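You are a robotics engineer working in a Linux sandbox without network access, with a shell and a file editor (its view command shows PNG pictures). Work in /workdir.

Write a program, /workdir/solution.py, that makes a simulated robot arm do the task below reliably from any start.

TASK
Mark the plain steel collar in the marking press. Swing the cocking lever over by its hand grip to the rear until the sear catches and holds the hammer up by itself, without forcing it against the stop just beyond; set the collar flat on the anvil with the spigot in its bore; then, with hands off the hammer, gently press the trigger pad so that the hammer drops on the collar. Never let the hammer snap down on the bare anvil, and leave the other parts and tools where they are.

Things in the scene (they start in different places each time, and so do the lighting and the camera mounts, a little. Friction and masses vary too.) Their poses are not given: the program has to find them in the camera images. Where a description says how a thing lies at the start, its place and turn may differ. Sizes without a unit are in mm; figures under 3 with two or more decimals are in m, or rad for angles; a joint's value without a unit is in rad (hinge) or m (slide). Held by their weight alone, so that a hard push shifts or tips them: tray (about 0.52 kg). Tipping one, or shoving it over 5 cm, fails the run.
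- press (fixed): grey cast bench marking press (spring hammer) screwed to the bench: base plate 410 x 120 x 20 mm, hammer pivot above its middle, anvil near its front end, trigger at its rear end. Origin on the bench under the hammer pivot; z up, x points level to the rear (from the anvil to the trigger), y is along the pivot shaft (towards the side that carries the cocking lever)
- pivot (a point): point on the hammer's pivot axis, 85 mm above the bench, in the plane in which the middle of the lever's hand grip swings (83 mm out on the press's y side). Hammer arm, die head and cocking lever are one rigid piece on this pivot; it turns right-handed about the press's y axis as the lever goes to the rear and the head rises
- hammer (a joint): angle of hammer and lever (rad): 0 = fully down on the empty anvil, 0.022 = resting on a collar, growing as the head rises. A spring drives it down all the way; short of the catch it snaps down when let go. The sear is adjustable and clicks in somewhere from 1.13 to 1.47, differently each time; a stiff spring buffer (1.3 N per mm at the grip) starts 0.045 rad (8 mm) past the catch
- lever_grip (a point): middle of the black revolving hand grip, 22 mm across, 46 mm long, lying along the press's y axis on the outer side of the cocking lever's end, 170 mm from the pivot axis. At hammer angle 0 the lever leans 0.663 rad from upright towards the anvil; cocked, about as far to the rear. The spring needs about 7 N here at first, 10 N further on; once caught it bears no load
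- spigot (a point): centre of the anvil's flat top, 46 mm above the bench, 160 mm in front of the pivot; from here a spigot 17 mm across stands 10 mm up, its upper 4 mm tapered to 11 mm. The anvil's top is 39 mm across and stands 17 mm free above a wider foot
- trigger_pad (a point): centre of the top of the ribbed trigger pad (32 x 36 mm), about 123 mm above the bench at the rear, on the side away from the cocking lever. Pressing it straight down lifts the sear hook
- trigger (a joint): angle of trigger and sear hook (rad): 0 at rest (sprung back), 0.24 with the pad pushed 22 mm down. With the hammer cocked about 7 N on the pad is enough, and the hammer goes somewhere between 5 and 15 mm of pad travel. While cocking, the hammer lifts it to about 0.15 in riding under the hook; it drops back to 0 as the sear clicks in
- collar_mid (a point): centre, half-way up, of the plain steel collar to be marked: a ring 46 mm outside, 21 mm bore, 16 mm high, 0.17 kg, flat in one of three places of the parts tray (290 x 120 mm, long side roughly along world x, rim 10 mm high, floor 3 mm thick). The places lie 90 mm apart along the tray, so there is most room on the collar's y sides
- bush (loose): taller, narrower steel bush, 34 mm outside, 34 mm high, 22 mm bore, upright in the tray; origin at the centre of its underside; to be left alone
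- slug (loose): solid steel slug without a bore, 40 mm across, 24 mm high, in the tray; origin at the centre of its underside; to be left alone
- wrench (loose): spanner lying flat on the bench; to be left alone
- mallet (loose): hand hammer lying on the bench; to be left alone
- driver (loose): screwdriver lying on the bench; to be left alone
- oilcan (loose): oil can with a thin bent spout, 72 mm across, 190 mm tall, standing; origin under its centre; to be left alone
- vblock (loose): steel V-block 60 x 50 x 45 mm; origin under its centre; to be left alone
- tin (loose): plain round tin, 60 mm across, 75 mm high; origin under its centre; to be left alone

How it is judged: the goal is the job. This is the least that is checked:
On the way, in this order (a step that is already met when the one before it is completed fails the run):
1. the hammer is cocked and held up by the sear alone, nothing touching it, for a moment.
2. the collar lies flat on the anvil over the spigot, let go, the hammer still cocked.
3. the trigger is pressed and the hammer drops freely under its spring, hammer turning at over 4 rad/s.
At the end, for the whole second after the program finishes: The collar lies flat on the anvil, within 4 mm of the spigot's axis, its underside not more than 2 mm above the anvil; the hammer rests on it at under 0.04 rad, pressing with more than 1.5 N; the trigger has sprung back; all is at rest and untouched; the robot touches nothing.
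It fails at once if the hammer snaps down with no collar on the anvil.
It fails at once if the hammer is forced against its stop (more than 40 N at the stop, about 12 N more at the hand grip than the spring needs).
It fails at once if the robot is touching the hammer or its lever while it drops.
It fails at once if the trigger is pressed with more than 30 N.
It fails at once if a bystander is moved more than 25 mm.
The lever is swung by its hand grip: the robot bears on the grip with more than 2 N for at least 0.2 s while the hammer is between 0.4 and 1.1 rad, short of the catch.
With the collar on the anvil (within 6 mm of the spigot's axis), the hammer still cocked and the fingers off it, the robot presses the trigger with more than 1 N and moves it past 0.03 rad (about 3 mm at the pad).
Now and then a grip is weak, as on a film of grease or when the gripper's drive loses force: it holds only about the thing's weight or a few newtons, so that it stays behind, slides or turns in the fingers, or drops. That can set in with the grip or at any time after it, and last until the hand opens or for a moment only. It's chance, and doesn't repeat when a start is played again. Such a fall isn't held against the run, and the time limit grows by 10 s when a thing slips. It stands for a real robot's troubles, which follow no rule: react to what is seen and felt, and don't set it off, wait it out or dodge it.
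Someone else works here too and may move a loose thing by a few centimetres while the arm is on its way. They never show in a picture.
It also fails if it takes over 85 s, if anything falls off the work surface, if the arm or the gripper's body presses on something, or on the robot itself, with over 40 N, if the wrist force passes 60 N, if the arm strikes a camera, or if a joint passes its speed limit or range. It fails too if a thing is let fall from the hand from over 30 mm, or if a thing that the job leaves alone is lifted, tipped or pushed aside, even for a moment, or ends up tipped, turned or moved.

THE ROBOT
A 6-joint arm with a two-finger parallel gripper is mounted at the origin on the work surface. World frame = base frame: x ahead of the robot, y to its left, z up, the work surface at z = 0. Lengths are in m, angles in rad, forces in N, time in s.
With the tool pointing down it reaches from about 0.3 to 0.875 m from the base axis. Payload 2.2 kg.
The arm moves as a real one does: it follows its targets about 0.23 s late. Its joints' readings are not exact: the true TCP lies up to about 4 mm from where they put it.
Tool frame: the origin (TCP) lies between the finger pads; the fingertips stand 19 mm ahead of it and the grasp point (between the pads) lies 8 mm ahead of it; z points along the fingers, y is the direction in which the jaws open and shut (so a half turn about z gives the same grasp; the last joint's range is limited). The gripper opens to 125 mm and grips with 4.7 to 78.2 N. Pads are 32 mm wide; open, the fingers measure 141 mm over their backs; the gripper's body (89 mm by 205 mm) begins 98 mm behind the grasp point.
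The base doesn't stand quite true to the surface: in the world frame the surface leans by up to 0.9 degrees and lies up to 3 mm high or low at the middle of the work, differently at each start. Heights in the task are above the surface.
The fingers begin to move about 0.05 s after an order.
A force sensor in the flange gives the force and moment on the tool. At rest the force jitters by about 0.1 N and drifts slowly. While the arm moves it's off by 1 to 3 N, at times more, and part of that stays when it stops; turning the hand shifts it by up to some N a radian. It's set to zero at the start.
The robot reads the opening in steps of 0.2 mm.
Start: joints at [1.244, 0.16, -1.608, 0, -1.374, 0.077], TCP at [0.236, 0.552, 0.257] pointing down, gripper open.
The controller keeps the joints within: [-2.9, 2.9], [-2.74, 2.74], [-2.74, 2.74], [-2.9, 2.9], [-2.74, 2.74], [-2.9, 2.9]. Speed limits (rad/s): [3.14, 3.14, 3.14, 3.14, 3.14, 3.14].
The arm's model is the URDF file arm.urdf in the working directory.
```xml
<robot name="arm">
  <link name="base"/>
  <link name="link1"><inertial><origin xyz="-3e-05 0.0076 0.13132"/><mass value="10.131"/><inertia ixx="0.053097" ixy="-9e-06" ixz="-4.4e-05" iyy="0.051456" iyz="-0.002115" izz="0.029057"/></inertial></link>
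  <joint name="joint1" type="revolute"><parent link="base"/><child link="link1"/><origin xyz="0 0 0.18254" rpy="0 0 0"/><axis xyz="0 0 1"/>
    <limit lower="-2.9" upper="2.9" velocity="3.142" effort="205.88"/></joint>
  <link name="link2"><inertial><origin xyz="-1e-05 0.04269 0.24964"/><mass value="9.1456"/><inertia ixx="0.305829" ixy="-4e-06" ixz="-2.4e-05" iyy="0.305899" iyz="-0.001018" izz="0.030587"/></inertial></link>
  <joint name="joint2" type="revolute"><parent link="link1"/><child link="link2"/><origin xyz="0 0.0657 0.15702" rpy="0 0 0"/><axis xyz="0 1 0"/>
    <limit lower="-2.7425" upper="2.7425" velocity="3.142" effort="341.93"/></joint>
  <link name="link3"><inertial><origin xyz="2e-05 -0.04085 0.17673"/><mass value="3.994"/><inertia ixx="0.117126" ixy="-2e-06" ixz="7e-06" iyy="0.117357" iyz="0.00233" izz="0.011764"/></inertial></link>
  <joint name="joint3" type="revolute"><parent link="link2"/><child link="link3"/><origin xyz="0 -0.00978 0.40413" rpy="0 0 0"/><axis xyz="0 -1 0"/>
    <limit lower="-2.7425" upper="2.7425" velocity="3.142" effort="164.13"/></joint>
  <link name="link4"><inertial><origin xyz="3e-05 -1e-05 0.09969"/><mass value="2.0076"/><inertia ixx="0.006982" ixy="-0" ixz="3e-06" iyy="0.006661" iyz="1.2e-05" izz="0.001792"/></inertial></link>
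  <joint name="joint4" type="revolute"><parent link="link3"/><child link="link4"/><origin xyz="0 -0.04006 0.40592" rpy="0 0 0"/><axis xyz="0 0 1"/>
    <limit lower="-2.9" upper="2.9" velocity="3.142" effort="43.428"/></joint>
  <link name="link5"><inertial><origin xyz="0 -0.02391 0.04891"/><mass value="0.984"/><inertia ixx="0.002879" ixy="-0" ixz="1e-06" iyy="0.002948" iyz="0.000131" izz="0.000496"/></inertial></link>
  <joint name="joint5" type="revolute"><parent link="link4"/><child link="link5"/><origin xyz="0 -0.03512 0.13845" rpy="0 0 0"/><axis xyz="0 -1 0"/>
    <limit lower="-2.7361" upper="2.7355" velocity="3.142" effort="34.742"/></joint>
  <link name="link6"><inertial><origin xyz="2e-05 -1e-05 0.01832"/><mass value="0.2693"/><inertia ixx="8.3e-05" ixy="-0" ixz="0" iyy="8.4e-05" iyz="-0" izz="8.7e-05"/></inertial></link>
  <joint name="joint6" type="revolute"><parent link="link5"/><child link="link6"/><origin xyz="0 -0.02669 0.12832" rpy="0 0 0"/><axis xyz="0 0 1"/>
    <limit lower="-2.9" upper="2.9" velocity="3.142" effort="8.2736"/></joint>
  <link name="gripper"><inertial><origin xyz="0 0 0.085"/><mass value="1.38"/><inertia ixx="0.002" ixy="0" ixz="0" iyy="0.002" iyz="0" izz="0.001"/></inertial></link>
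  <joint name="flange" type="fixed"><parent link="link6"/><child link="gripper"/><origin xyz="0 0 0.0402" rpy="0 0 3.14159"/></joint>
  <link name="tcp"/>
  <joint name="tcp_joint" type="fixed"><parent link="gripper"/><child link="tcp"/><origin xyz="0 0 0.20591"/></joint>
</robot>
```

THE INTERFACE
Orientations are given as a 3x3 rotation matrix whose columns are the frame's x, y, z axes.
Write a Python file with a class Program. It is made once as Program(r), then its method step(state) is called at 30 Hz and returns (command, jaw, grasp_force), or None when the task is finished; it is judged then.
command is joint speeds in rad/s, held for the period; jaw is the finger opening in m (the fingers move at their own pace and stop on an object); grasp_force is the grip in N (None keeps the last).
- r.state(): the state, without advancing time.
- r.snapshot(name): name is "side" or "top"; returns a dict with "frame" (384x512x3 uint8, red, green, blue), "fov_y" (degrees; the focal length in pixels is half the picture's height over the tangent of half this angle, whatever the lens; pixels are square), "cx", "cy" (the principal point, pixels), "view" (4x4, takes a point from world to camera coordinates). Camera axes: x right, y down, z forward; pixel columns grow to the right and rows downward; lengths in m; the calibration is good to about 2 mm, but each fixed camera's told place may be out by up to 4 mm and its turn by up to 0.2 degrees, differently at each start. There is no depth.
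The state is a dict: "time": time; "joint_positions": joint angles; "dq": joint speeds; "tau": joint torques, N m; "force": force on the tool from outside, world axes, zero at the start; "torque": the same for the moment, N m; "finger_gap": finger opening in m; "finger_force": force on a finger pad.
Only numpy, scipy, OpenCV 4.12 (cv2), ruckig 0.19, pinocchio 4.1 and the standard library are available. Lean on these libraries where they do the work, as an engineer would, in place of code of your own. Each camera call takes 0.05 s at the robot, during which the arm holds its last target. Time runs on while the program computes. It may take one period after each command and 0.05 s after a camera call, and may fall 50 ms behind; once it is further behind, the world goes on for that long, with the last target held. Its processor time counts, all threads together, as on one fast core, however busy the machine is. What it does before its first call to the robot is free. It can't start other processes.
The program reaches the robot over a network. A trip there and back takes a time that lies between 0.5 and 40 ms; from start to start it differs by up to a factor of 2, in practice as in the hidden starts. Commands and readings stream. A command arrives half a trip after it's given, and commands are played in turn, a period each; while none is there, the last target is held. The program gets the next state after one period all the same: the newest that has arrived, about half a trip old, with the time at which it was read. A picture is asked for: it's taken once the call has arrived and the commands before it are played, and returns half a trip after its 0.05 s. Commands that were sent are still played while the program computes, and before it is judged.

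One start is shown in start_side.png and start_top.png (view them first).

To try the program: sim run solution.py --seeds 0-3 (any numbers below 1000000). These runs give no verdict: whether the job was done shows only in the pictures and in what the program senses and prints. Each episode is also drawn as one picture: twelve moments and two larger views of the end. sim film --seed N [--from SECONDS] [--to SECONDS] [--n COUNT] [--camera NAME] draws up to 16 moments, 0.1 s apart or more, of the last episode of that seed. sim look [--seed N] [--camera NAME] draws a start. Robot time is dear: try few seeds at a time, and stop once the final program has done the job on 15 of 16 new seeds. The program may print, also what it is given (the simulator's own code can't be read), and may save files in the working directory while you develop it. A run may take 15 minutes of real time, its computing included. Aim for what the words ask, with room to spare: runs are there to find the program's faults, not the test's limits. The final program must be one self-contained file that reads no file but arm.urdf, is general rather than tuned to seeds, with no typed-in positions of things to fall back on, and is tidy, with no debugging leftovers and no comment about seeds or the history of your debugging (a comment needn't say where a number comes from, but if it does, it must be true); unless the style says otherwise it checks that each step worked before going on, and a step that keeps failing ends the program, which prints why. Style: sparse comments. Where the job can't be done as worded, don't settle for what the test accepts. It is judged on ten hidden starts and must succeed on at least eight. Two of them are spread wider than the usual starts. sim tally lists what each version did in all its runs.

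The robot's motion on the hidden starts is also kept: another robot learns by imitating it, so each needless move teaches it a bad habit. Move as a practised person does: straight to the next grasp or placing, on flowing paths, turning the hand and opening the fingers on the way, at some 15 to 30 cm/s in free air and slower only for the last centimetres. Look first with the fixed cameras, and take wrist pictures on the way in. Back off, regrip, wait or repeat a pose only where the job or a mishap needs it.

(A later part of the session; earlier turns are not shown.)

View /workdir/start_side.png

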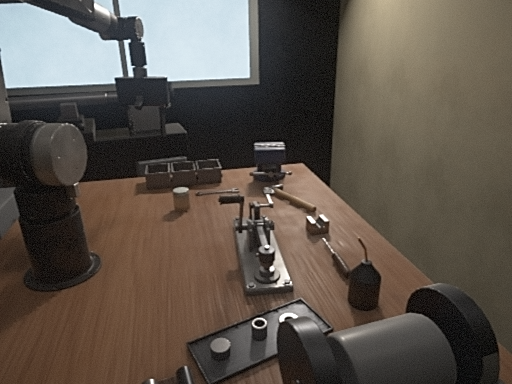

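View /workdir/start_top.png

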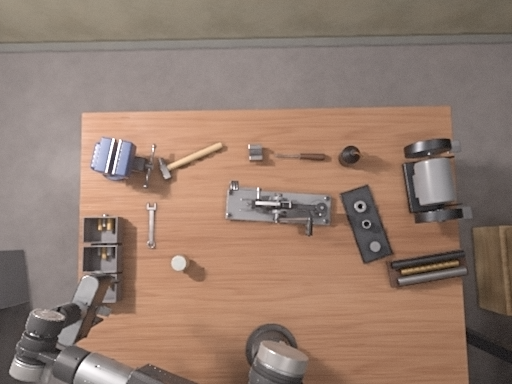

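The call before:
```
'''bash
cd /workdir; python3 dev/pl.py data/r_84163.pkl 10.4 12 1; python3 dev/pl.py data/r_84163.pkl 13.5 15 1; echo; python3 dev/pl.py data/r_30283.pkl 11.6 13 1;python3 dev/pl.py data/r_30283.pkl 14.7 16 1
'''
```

```text
pick:427 10.43 [-415.88   71.23    5.48] [ 1.11 -0.01 -5.92] [ 1.67 -6.65  1.01] [-0.02 -0.03 -0.01] 68.0 68.0 0.00
pick:427 10.46 [-415.81   71.25    4.69] [ 1.05 -0.03 -5.79] [ 1.83 -6.84  1.05] [-0.02 -0.03 -0.02] 68.0 68.0 0.00
pick:427 10.49 [-415.74   71.26    3.93] [ 0.98 -0.04 -5.69] [ 1.63 -7.03  0.69] [-0.02 -0.04 -0.03] 68.0 68.0 0.00
pick:427 10.53 [-415.7    71.28    3.18] [ 0.93 -0.06 -5.61] [ 1.53 -6.48  0.81] [-0.02 -0.03 -0.02] 68.0 68.0 0.00
pick:427 10.56 [-415.62   71.27    2.43] [ 0.86 -0.05 -5.54] [ 1.49 -6.58  0.28] [-0.02 -0.02 -0.02] 68.0 68.0 0.00
pick:427 10.59 [-415.52   71.23    1.71] [ 0.75 -0.01 -5.48] [ 1.78 -6.98  0.48] [-0.02 -0.03 -0.02] 68.0 68.0 0.00
pick:427 10.62 [-415.4    71.19    0.99] [ 0.64  0.03 -5.42] [ 1.49 -7.28  0.16] [-0.03 -0.02 -0.01] 68.0 68.0 0.00
pick:434 10.66 [-415.33   71.18    0.29] [0.56 0.05 2.  ] [ 2.15 -7.2   3.66] [ 0.03 -0.06 -0.01] 68.0 68.0 2.08
pick:434 10.69 [-415.35   71.11    0.32] [0.59 0.11 1.97] [ 2.43 -5.36  4.1 ] [ 0.5  -0.29 -0.02] 68.0 68.0 1.13
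pick:434 10.72 [-415.36   71.15    0.16] [0.59 0.07 2.13] [ 2.98 -5.84 11.74] [ 0.58 -0.45 -0.06] 68.0 68.0 6.16
pick:434 10.76 [-415.36   71.12    0.15] [0.6  0.1  2.14] [ 3.4  -5.01 12.43] [ 0.88 -0.57 -0.09] 68.0 68.0 6.04
pick:434 10.79 [-415.35   71.12    0.17] [0.58 0.1  2.12] [ 2.94 -5.14 10.8 ] [ 0.79 -0.44 -0.06] 68.0 68.0 4.84
pick:434 10.82 [-415.35   71.12    0.17] [0.58 0.1  2.12] [ 2.99 -5.09 10.64] [ 0.78 -0.42 -0.06] 68.0 68.0 5.04
pick:437 10.86 [-415.35   71.12    0.21] [0.58 0.1  2.08] [ 2.73 -5.4   8.72] [ 0.68 -0.35 -0.05] 66.0 68.0 3.98
pick:437 10.89 [-415.34   71.12    0.26] [0.58 0.1  2.02] [ 2.41 -5.44  5.91] [ 0.53 -0.23 -0.04] 64.0 68.0 2.57
pick:437 10.93 [-415.33   71.2     0.3 ] [0.57 0.02 1.98] [ 1.58 -5.91  3.9 ] [ 0.6  -0.11 -0.01] 62.0 67.6 1.49
pick:437 10.96 [-415.28   71.68    0.27] [ 0.51 -0.46  2.02] [ 1.3  -4.92  4.04] [0.71 0.1  0.02] 60.0 66.5 1.49
pick:437 10.99 [-415.2    71.91    0.28] [ 0.44 -0.69  2.01] [ 1.3  -5.07  2.2 ] [ 0.5  -0.01 -0.01] 58.0 65.0 0.88
pick:437 11.03 [-415.24   71.5     0.36] [ 0.48 -0.28  1.93] [ 1.41 -5.95  0.9 ] [ 0.1   0.   -0.02] 56.0 63.1 0.14
pick:437 11.06 [-415.09   70.97    0.54] [0.32 0.25 1.74] [ 1.76 -6.82  0.63] [-0.07 -0.01 -0.01] 54.0 61.3 0.00
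pick:437 11.09 [-414.84   70.77    0.79] [0.08 0.45 1.5 ] [ 1.93 -6.76  0.65] [-0.04 -0.07 -0.02] 52.0 59.3 0.00
pick:437 11.12 [-414.87   70.76    0.97] [0.11 0.46 1.31] [ 2.02 -7.04  0.43] [-0.03 -0.04 -0.02] 50.0 57.3 0.00
pick:437 11.16 [-415.     70.87    1.13] [0.23 0.35 1.16] [ 1.54 -6.96  0.02] [-0.03 -0.   -0.02] 48.0 55.3 0.00
pick:437 11.19 [-414.98   71.06    1.26] [0.21 0.16 1.03] [ 1.76 -6.49  0.65] [-0.   -0.   -0.02] 46.0 53.3 0.00
pick:437 11.22 [-414.85   71.12    1.38] [0.08 0.11 0.91] [ 1.7  -6.52  0.44] [ 0.   -0.02 -0.02] 44.0 51.3 0.00
pick:437 11.26 [-414.74   71.05    1.5 ] [-0.03  0.17  0.79] [ 1.82 -6.98  0.61] [-0.02 -0.03 -0.02] 42.0 49.3 0.00
pick:437 11.29 [-414.7    71.12    1.62] [-0.06  0.1   0.67] [ 1.56 -6.52  0.4 ] [ 0.08 -0.02 -0.02] 40.0 47.3 0.17
pick:437 11.32 [-414.71   71.13    1.64] [-0.05  0.09  0.65] [ 1.79 -7.37 -0.56] [-0.08 -0.06 -0.02] 38.0 45.6 39.57
pick:439 11.36 [-414.76   71.25    1.63] [-0.01 -0.03  0.66] [ 1.58 -6.77 -0.23] [ 0.01 -0.01 -0.  ] 0.0 45.3 49.99
pick:439 11.39 [-414.74   71.25    1.64] [-0.02 -0.03  0.65] [ 1.38 -6.98 -0.93] [-0.01  0.   -0.02] 0.0 45.3 49.99
pick:439 11.43 [-414.64   71.29    1.64] [-0.12 -0.06  0.65] [ 1.67 -7.07 -1.07] [-0.03 -0.02 -0.02] 0.0 45.3 49.98
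pick:439 11.46 [-414.54   71.37    1.64] [-0.22 -0.15  0.64] [ 1.67 -6.79 -0.93] [-0.02 -0.04 -0.01] 0.0 45.3 49.98
pick:439 11.49 [-414.5    71.45    1.66] [-0.26 -0.23  0.63] [ 1.59 -6.72 -1.2 ] [-0.01 -0.04 -0.02] 0.0 45.3 49.98
pick:439 11.53 [-414.54   71.48    1.68] [-0.22 -0.26  0.61] [ 1.53 -6.66 -1.17] [-0.   -0.03 -0.02] 0.0 45.3 49.98
set_down:449 11.56 [-414.58   71.47    1.72] [-0.19 -0.25  1.45] [ 1.41 -6.79 -1.08] [-0.01 -0.02 -0.02] 0.0 45.3 49.98
set_down:449 11.59 [-414.58   71.44    1.78] [-0.18 -0.22  3.18] [ 1.39 -6.54 -1.  ] [-0.01 -0.02 -0.03] 0.0 45.3 49.98
set_down:449 11.62 [-414.56   71.4     1.82] [-0.21 -0.18  5.8 ] [ 1.51 -6.74 -1.19] [-0.02 -0.03 -0.02] 0.0 45.3 49.98
set_down:449 11.66 [-414.54   71.4     1.86] [-0.23 -0.18  9.32] [ 1.41 -6.93 -0.9 ] [-0.03 -0.03 -0.02] 0.0 45.3 49.98
set_down:449 11.69 [-414.51   71.49    1.92] [-0.26 -0.27 13.7 ] [ 1.49 -6.75 -1.51] [-0.03 -0.03 -0.02] 0.0 45.3 49.98
set_down:449 11.72 [-414.41   71.72    2.13] [-0.35 -0.5  18.82] [ 1.1  -6.68 -1.31] [-0.03 -0.01 -0.02] 0.0 45.3 49.98
set_down:449 11.76 [-414.21   72.07    2.63] [-0.56 -0.85 24.55] [ 1.32 -7.18 -1.77] [-0.02 -0.02 -0.02] 0.0 45.3 49.98
set_down:449 11.79 [-413.94   72.47    3.59] [-0.83 -1.25 30.7 ] [ 1.68 -7.08 -2.26] [-0.01 -0.03 -0.02] 0.0 45.3 49.98
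set_down:449 11.82 [-413.65   72.89    5.16] [-1.12 -1.67 37.13] [ 1.84 -6.82 -2.31] [-0.   -0.04 -0.02] 0.0 45.3 49.98
set_down:449 11.86 [-413.43   73.22    7.5 ] [-1.33 -2.   43.68] [ 2.06 -5.84 -2.02] [ 0.02 -0.05 -0.02] 0.0 45.3 49.98
set_down:449 11.89 [-413.4    73.32   10.76] [-1.36 -2.1  49.2 ] [ 2.73 -6.36 -1.89] [ 0.02 -0.04 -0.02] 0.0 45.3 49.98
set_down:449 11.93 [-413.51   73.17   15.  ] [-0.8  -2.07 53.03] [ 1.68 -6.82 -2.02] [ 0.01 -0.04 -0.02] 0.0 45.3 49.98
set_down:449 11.96 [-413.71   72.83   20.2 ] [ 0.74 -2.12 55.11] [ 1.09 -7.29 -1.92] [-0.   -0.03 -0.02] 0.0 45.3 49.98
set_down:449 11.99 [-413.94   72.41   26.3 ] [ 3.23 -2.33 55.34] [ 0.22 -7.24 -2.76] [-0.01 -0.02 -0.01] 0.0 45.3 49.98
set_down:452 13.53 [-164.54    1.61   64.22] [ 2.06 -1.61 -2.93] [ 1.87 -6.61 -1.96] [ 0.01 -0.05 -0.02] 0.0 45.3 49.98
set_down:452 13.56 [-164.38    1.18   63.51] [ 1.9  -1.18 -2.23] [ 1.67 -6.59 -0.81] [-0.01 -0.05 -0.02] 0.0 45.3 49.98
set_down:452 13.59 [-164.26    0.73   63.12] [ 1.79 -0.73 -1.83] [ 1.29 -6.53 -1.07] [-0.02 -0.04 -0.02] 0.0 45.3 49.98
set_down:452 13.62 [-164.17    0.32   62.9 ] [ 1.69 -0.32 -1.61] [ 1.6  -6.98 -0.8 ] [-0.03 -0.03 -0.02] 0.0 45.3 49.98
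set_down:452 13.66 [-164.07    0.02   62.76] [ 1.59 -0.02 -1.47] [ 1.61 -6.88 -0.77] [-0.03 -0.04 -0.01] 0.0 45.3 49.98
set_down:452 13.69 [-163.96   -0.17   62.63] [ 1.48  0.17 -1.34] [ 1.58 -6.79 -0.87] [-0.03 -0.04 -0.01] 0.0 45.3 49.98
set_down:452 13.72 [-163.84   -0.26   62.49] [ 1.36  0.26 -1.2 ] [ 1.76 -6.61 -0.95] [-0.01 -0.03 -0.01] 0.0 45.3 49.98
set_down:461 13.76 [-163.72   -0.29   62.34] [ 1.24  0.29 -1.64] [0.1  0.2  0.18] [0.01 0.   0.01] 0.0 45.3 49.98
set_down:461 13.85 [-163.39   -0.27   61.98] [ 0.91  0.27 -1.88] [ 0.2   0.04 -0.5 ] [ 0.01 -0.   -0.01] 0.0 45.3 49.99
set_down:461 13.88 [-163.29   -0.27   61.88] [ 0.81  0.27 -2.38] [-0.11  0.07 -0.14] [ 0.01  0.   -0.  ] 0.0 45.3 49.98
set_down:461 13.92 [-163.19   -0.27   61.78] [ 0.71  0.27 -2.88] [ 0.31  0.27 -0.01] [ 0.02  0.01 -0.  ] 0.0 45.3 49.98
set_down:461 13.95 [-163.11   -0.31   61.68] [ 0.63  0.31 -3.38] [ 0.21  0.38 -0.1 ] [ 0.02 -0.    0.  ] 0.0 45.3 49.99
set_down:461 13.98 [-163.05   -0.39   61.51] [ 0.57  0.39 -3.79] [0.29 0.14 0.34] [ 0.02  0.01 -0.01] 0.0 45.3 49.98
set_down:461 14.02 [-162.99   -0.46   61.24] [ 0.51  0.46 -4.11] [-0.14  0.09 -0.21] [ 0.  0. -0.] 0.0 45.3 49.98
set_down:461 14.05 [-162.93   -0.47   60.85] [ 0.45  0.47 -4.31] [-0.08 -0.02  0.35] [ 0.   -0.   -0.01] 0.0 45.3 49.98
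set_down:461 14.08 [-162.87   -0.42   60.36] [ 0.4   0.42 -4.4 ] [ 0.12 -0.17  0.25] [ 0. -0.  0.] 0.0 45.3 49.98
set_down:461 14.12 [-162.82   -0.34   59.81] [ 0.35  0.34 -4.45] [-0.09 -0.04 -0.08] [0.01 0.   0.  ] 0.0 45.3 49.98
set_down:461 14.15 [-162.78   -0.25   59.22] [ 0.3   0.25 -4.44] [-0.01 -0.28  0.2 ] [ 0.01 -0.   -0.  ] 0.0 45.3 49.98
set_down:461 14.18 [-162.75   -0.18   58.62] [ 0.27  0.18 -4.4 ] [-0.36 -0.63  0.67] [ 0.01 -0.01 -0.01] 0.0 45.3 49.98
set_down:461 14.22 [-162.72   -0.14   58.02] [ 0.24  0.14 -4.4 ] [-0.08  0.09  0.12] [ 0.01  0.   -0.01] 0.0 45.3 49.98
set_down:461 14.25 [-162.71   -0.12   57.44] [ 0.23  0.12 -4.36] [-0.05  0.12  0.76] [ 0.01 -0.   -0.  ] 0.0 45.3 49.98
set_down:461 14.28 [-162.69   -0.13   56.86] [ 0.21  0.13 -4.36] [0.26 0.27 0.43] [ 0.02 -0.   -0.01] 0.0 45.3 49.98
set_down:461 14.32 [-162.68   -0.13   56.3 ] [ 0.21  0.13 -4.38] [0.18 0.42 0.12] [0.01 0.   0.  ] 0.0 45.3 49.98
set_down:461 14.35 [-162.68   -0.14   55.73] [ 0.2   0.14 -4.39] [-0.04  0.29  0.33] [ 0.01 -0.    0.  ] 0.0 45.3 49.98
set_down:461 14.38 [-162.68   -0.15   55.16] [ 0.2   0.15 -4.4 ] [0.02 0.51 0.35] [ 0.01 -0.    0.  ] 0.0 45.3 49.99
set_down:461 14.42 [-162.67   -0.16   54.6 ] [ 0.2   0.16 -4.44] [ 0.17  0.57 -0.27] [ 0.01 -0.   -0.01] 0.0 45.3 49.99
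set_down:461 14.45 [-162.7    -0.16   54.06] [ 0.23  0.16 -4.36] [0.7  0.96 2.08] [0.02 0.01 0.  ] 0.0 45.3 50.00
set_down:461 14.48 [-162.78   -0.21   53.86] [ 0.31  0.24 -4.51] [0.53 1.4  3.71] [ 0.25 -0.04  0.01] 0.0 45.3 50.00
set_down:461 14.52 [-162.84   -0.42   53.78] [ 0.39  0.51 -4.69] [0.62 1.61 5.15] [ 0.28 -0.08  0.  ] 0.0 45.3 50.01
set_down:461 14.55 [-162.91   -0.71   53.62] [ 0.46  0.91 -4.65] [0.47 1.75 7.22] [ 0.39 -0.04  0.01] 0.0 45.3 50.02
set_down:461 14.58 [-162.98   -0.88   53.45] [ 0.58  1.23 -4.46] [0.86 2.35 9.23] [ 0.5  -0.14  0.01] 0.0 45.3 50.03
set_down:461 14.62 [-163.05   -0.95   53.29] [ 0.72  1.53 -4.17] [ 0.93  2.55 11.09] [ 0.64 -0.19  0.01] 0.0 45.3 50.04
set_down:461 14.65 [-163.1    -0.99   53.16] [ 0.86  1.86 -3.78] [ 0.54  2.98 12.86] [ 0.74 -0.22  0.01] 0.0 45.3 50.04
set_down:461 14.68 [-163.14   -1.02   53.06] [ 0.99  2.22 -3.34] [ 0.96  3.27 13.96] [ 0.82 -0.25  0.01] 0.0 45.3 50.05
set_down:461 14.72 [-163.17   -1.04   52.99] [ 1.13  2.59 -2.88] [ 0.95  3.54 14.9 ] [ 0.88 -0.28  0.02] 0.0 45.3 50.06
set_down:461 14.75 [-163.18   -1.05   52.93] [ 1.27  2.96 -2.41] [ 0.82  3.36 15.22] [ 0.89 -0.29  0.01] 0.0 45.3 50.06
set_down:461 14.78 [-163.2    -1.06   52.89] [ 1.4   3.32 -1.91] [ 0.89  3.44 15.94] [ 0.88 -0.29  0.01] 0.0 45.3 50.06
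set_down:461 14.82 [-163.21   -1.06   52.84] [ 1.53  3.66 -1.35] [ 0.86  3.43 16.57] [ 0.85 -0.3   0.01] 0.0 45.3 50.07
set_down:461 14.85 [-163.24   -1.05   52.79] [ 1.68  3.96 -0.74] [ 1.21  3.12 17.44] [ 0.77 -0.32  0.01] 0.0 45.3 50.07
[] 14.88 [-163.23   -1.04   52.79] [ 1.67  3.94 -0.74] [ 0.97  2.42 16.79] [ 0.65 -0.28  0.  ] 0.0 45.3 50.06

pick:427 11.62 [-291.26 -171.17    0.32] [ 0.8   0.17 -5.38] [ 1.37 -2.49  0.27] [0.02 0.   0.03] 68.0 68.0 0.00
pick:427 11.66 [-291.15 -171.18   -0.39] [ 0.69  0.18 -5.35] [ 1.3  -1.96  0.6 ] [ 0.02 -0.01  0.02] 68.0 68.0 0.00
pick:427 11.69 [-291.02 -171.2    -1.08] [ 0.56  0.2  -5.32] [ 0.93 -2.06  0.5 ] [ 0.02 -0.01  0.02] 68.0 68.0 0.00
pick:427 11.72 [-290.92 -171.21   -1.77] [ 0.46  0.21 -5.29] [ 1.32 -2.23  1.11] [ 0.02 -0.02  0.03] 68.0 68.0 0.00
pick:427 11.76 [-290.86 -171.21   -2.46] [ 0.4   0.21 -5.28] [ 1.66 -2.44  0.92] [ 0.01 -0.01  0.03] 68.0 68.0 0.00
pick:427 11.79 [-290.83 -171.22   -3.14] [ 0.37  0.22 -5.27] [ 1.22 -2.27  1.27] [ 0.02 -0.01  0.03] 68.0 68.0 0.00
pick:434 11.82 [-290.84 -171.23   -3.42] [0.38 0.23 2.  ] [ 1.23 -1.64  6.89] [ 0.41 -0.25  0.01] 68.0 68.0 3.25
pick:434 11.86 [-290.83 -171.26   -3.42] [0.37 0.27 2.  ] [ 1.52 -1.1   7.22] [ 0.53 -0.23  0.04] 68.0 68.0 2.99
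pick:434 11.89 [-290.83 -171.29   -3.49] [0.37 0.29 2.07] [ 1.83 -0.19 10.92] [ 0.97 -0.38  0.05] 68.0 68.0 4.93
pick:434 11.93 [-290.83 -171.28   -3.54] [0.37 0.28 2.12] [ 1.91 -0.27 13.83] [ 1.03 -0.46  0.02] 68.0 68.0 6.60
pick:434 11.96 [-290.83 -171.28   -3.52] [0.37 0.28 2.09] [ 1.91 -0.08 12.31] [ 0.98 -0.4   0.03] 68.0 68.0 5.67
pick:434 11.99 [-290.82 -171.29   -3.51] [0.36 0.29 2.08] [ 1.76 -0.12 11.86] [ 0.97 -0.39  0.03] 68.0 68.0 5.48
pick:437 12.03 [-290.82 -171.29   -3.46] [0.36 0.29 2.04] [ 1.63 -0.43  9.25] [ 0.82 -0.28  0.04] 66.0 68.0 4.26
pick:437 12.06 [-290.82 -171.29   -3.42] [0.36 0.29 1.99] [ 1.32 -0.58  6.84] [ 0.69 -0.21  0.05] 64.0 68.0 3.11
pick:437 12.09 [-290.8  -171.2    -3.37] [0.34 0.2  1.95] [ 1.34 -1.14  5.01] [ 0.67 -0.19  0.06] 62.0 67.6 1.99
pick:437 12.12 [-290.69 -170.7    -3.42] [ 0.23 -0.3   1.99] [ 1.42 -0.91  4.12] [ 0.78 -0.21  0.06] 60.0 66.5 2.03
pick:437 12.16 [-290.54 -170.11   -3.45] [ 0.08 -0.89  2.03] [2.06 0.66 3.71] [ 0.83 -0.2   0.06] 58.0 65.0 1.70
pick:437 12.19 [-290.51 -170.05   -3.43] [ 0.05 -0.95  2.01] [1.72 0.23 2.92] [ 0.66 -0.16  0.05] 56.0 63.1 1.20
pick:437 12.22 [-290.63 -170.72   -3.3 ] [ 0.17 -0.28  1.88] [ 0.89 -2.6   0.7 ] [ 0.15 -0.04  0.03] 54.0 61.3 0.23
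pick:437 12.26 [-290.71 -171.18   -3.07] [0.25 0.18 1.64] [ 0.85 -3.    0.51] [-0.   -0.01  0.02] 52.0 59.3 0.14
pick:437 12.29 [-290.68 -171.07   -2.89] [0.22 0.07 1.46] [ 1.12 -2.18  0.23] [ 0.03 -0.01  0.02] 50.0 57.3 0.00
pick:437 12.32 [-290.64 -170.97   -2.8 ] [ 0.18 -0.03  1.38] [ 1.21 -2.26  0.09] [ 0.24 -0.07  0.03] 48.0 55.3 0.81
pick:437 12.36 [-290.67 -171.11   -2.74] [0.21 0.11 1.32] [ 1.34 -2.17  0.12] [ 0.02 -0.01  0.01] 46.0 53.3 0.03
pick:437 12.39 [-290.69 -171.16   -2.58] [0.23 0.16 1.16] [ 1.07 -2.76 -0.03] [ 0.17 -0.05  0.03] 44.0 51.3 0.78
pick:437 12.43 [-290.72 -171.25   -2.38] [0.26 0.25 0.96] [ 1.36 -2.72 -0.27] [ 0.19 -0.04  0.02] 42.0 49.3 0.83
pick:437 12.46 [-290.75 -171.41   -2.21] [0.29 0.41 0.79] [ 0.83 -3.4  -0.11] [ 0.14 -0.04  0.02] 40.0 47.3 0.73
pick:437 12.49 [-290.74 -171.43   -2.08] [0.28 0.43 0.66] [ 0.73 -2.68  0.17] [ 0.03 -0.02  0.02] 38.0 45.3 0.14
pick:439 12.53 [-290.69 -171.37   -2.02] [0.23 0.37 0.6 ] [ 0.9  -2.72 -0.76] [-0.01 -0.02  0.02] 0.0 44.4 50.01
pick:439 12.56 [-290.68 -171.19   -2.05] [0.22 0.19 0.62] [ 0.87 -2.12 -0.73] [0.02 0.01 0.02] 0.0 44.4 49.99
pick:439 12.59 [-290.64 -171.08   -2.04] [0.18 0.08 0.62] [ 0.89 -2.2  -1.05] [ 0.01 -0.03  0.02] 0.0 44.4 49.99
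pick:439 12.62 [-290.65 -170.97   -2.04] [ 0.19 -0.03  0.62] [ 0.92 -2.16 -0.74] [ 0.01 -0.01  0.02] 0.0 44.4 49.99
pick:439 12.66 [-290.62 -170.9    -2.03] [ 0.16 -0.09  0.61] [ 1.01 -2.19 -0.87] [ 0.02 -0.02  0.02] 0.0 44.4 49.99
pick:439 12.69 [-290.6  -170.84   -2.02] [ 0.14 -0.16  0.6 ] [ 0.89 -2.16 -0.9 ] [ 0.03 -0.02  0.02] 0.0 44.4 49.99
set_down:449 12.72 [-290.58 -170.8    -2.  ] [ 0.12 -0.2   1.47] [ 0.99 -2.43 -0.94] [ 0.03 -0.02  0.03] 0.0 44.4 49.99
set_down:449 12.76 [-290.59 -170.79   -1.96] [ 0.13 -0.21  3.2 ] [ 0.87 -2.14 -0.78] [ 0.03 -0.02  0.02] 0.0 44.4 49.99
set_down:449 12.79 [-290.6  -170.8    -1.92] [ 0.14 -0.2   5.82] [ 1.01 -2.09 -1.02] [ 0.02 -0.02  0.02] 0.0 44.4 49.99
set_down:449 12.82 [-290.61 -170.8    -1.86] [ 0.15 -0.2   9.32] [ 1.03 -2.22 -0.76] [ 0.01 -0.02  0.02] 0.0 44.4 49.99
set_down:449 12.86 [-290.59 -170.71   -1.78] [ 0.13 -0.29 13.69] [ 1.16 -2.33 -1.19] [-0.   -0.02  0.02] 0.0 44.4 49.99
set_down:449 12.89 [-290.54 -170.47   -1.58] [ 0.08 -0.53 18.82] [ 1.58 -1.99 -1.39] [-0.   -0.02  0.02] 0.0 44.4 49.99
set_down:449 12.93 [-290.46 -170.07   -1.09] [-0.   -0.93 24.55] [ 1.04 -1.97 -1.73] [ 0.   -0.03  0.02] 0.0 44.4 49.99
set_down:449 12.96 [-290.38 -169.6    -0.14] [-0.08 -1.4  30.71] [ 0.94 -2.88 -2.02] [ 0.01 -0.03  0.02] 0.0 44.4 49.99
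set_down:449 12.99 [-290.3  -169.1     1.42] [-0.16 -1.9  37.16] [ 0.92 -2.37 -2.07] [ 0.02 -0.01  0.03] 0.0 44.4 49.99
set_down:452 14.72 [-158.96   -1.65   59.53] [ 0.74  1.65 -1.95] [ 1.6  -2.38 -0.65] [ 0.03 -0.02  0.03] 0.0 44.4 49.99
set_down:452 14.76 [-158.89   -1.5    59.21] [ 0.67  1.5  -1.63] [ 1.58 -2.29 -0.9 ] [ 0.03 -0.02  0.03] 0.0 44.4 49.99
set_down:461 14.79 [-158.83   -1.34   58.94] [ 0.6   1.34 -1.96] [-0.39  0.31 -0.09] [0. 0. 0.] 0.0 44.4 49.99
set_down:461 14.88 [-158.68   -0.96   58.41] [ 0.46  0.96 -2.03] [-0.13  0.24 -0.4 ] [ 0.   -0.   -0.01] 0.0 44.4 49.99
set_down:461 14.92 [-158.64   -0.85   58.27] [ 0.41  0.85 -2.5 ] [-0.22  0.4  -0.12] [-0.01 -0.   -0.  ] 0.0 44.4 49.99
set_down:461 14.95 [-158.59   -0.76   58.16] [ 0.37  0.76 -2.98] [-0.15  0.28 -0.06] [ 0.    0.01 -0.  ] 0.0 44.4 49.99
set_down:461 14.98 [-158.56   -0.74   58.03] [ 0.33  0.74 -3.44] [-0.24  0.39  0.18] [ 0.01 -0.01 -0.  ] 0.0 44.4 49.99
set_down:461 15.02 [-158.52   -0.76   57.83] [ 0.3   0.76 -3.83] [-0.26  0.33  0.15] [-0. -0.  0.] 0.0 44.4 49.99
set_down:461 15.05 [-158.49   -0.77   57.53] [ 0.27  0.77 -4.12] [0.01 0.04 0.25] [-0.02 -0.   -0.  ] 0.0 44.4 49.99
set_down:461 15.08 [-158.47   -0.72   57.13] [ 0.24  0.72 -4.3 ] [-0.04  0.51  0.19] [-0.01  0.    0.  ] 0.0 44.4 49.99
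set_down:461 15.12 [-158.45   -0.63   56.64] [ 0.23  0.63 -4.39] [0.02 0.69 0.32] [-0. -0.  0.] 0.0 44.4 49.99
set_down:461 15.15 [-158.43   -0.51   56.1 ] [ 0.21  0.51 -4.42] [0.14 0.43 0.38] [-0.01 -0.    0.  ] 0.0 44.4 49.99
set_down:461 15.18 [-158.42   -0.41   55.52] [ 0.2   0.41 -4.44] [ 0.31  0.58 -0.06] [-0.01  0.   -0.01] 0.0 44.4 49.99
set_down:461 15.22 [-158.42   -0.33   54.93] [ 0.19  0.33 -4.46] [ 0.12  0.2  -0.21] [-0.  0.  0.] 0.0 44.4 49.99
set_down:461 15.25 [-158.41   -0.27   54.35] [ 0.19  0.27 -4.48] [ 0.04  0.68 -0.18] [-0.  0. -0.] 0.0 44.4 49.99
set_down:461 15.28 [-158.4    -0.25   53.78] [ 0.18  0.25 -4.48] [0.03 0.54 0.39] [-0.01 -0.   -0.  ] 0.0 44.4 49.99
set_down:461 15.32 [-158.4    -0.24   53.2 ] [ 0.18  0.24 -4.48] [-0.02  0.47  0.4 ] [-0.01  0.    0.  ] 0.0 44.4 49.99
set_down:461 15.35 [-158.42   -0.23   52.65] [ 0.2   0.23 -4.14] [0.97 0.65 5.67] [-0.   -0.06 -0.  ] 0.0 44.4 50.02
set_down:461 15.38 [-158.44   -0.43   52.68] [ 0.23  0.49 -4.47] [0.53 1.95 4.58] [ 0.31 -0.04 -0.01] 0.0 44.4 50.00
set_down:461 15.42 [-158.52   -0.92   52.62] [ 0.31  1.08 -4.42] [-0.11  1.    8.8 ] [ 0.39 -0.    0.  ] 0.0 44.4 50.02
set_down:461 15.45 [-158.56   -1.17   52.57] [ 0.38  1.55 -4.11] [ 0.12  1.86 12.98] [ 0.61 -0.1  -0.  ] 0.0 44.4 50.03
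set_down:461 15.48 [-158.6    -1.44   52.55] [ 0.45  2.09 -3.66] [-0.02  2.48 15.37] [ 0.72 -0.08  0.  ] 0.0 44.4 50.04
set_down:461 15.52 [-158.62   -1.66   52.52] [ 0.5   2.64 -3.06] [ 0.06  2.94 17.67] [ 0.85 -0.09  0.01] 0.0 44.4 50.05
set_down:461 15.55 [-158.64   -1.86   52.51] [ 0.58  3.21 -2.39] [ 0.5   3.04 18.85] [ 0.91 -0.14  0.  ] 0.0 44.4 50.05
set_down:461 15.58 [-158.67   -2.03   52.51] [ 0.67  3.75 -1.72] [ 0.54  3.19 19.49] [ 0.93 -0.15  0.  ] 0.0 44.4 50.06
set_down:461 15.62 [-158.68   -2.12   52.51] [ 0.73  4.22 -1.05] [ 0.53  3.16 19.31] [ 0.92 -0.14  0.  ] 0.0 44.4 50.06
set_down:461 15.65 [-158.68   -2.14   52.51] [ 0.81  4.6  -0.39] [ 0.72  3.07 19.78] [ 0.91 -0.17 -0.  ] 0.0 44.4 50.06
[] 15.68 [-158.69   -2.14   52.51] [ 0.81  4.6  -0.38] [ 0.63  2.62 19.82] [ 0.85 -0.17 -0.  ] 0.0 44.4 50.06
```

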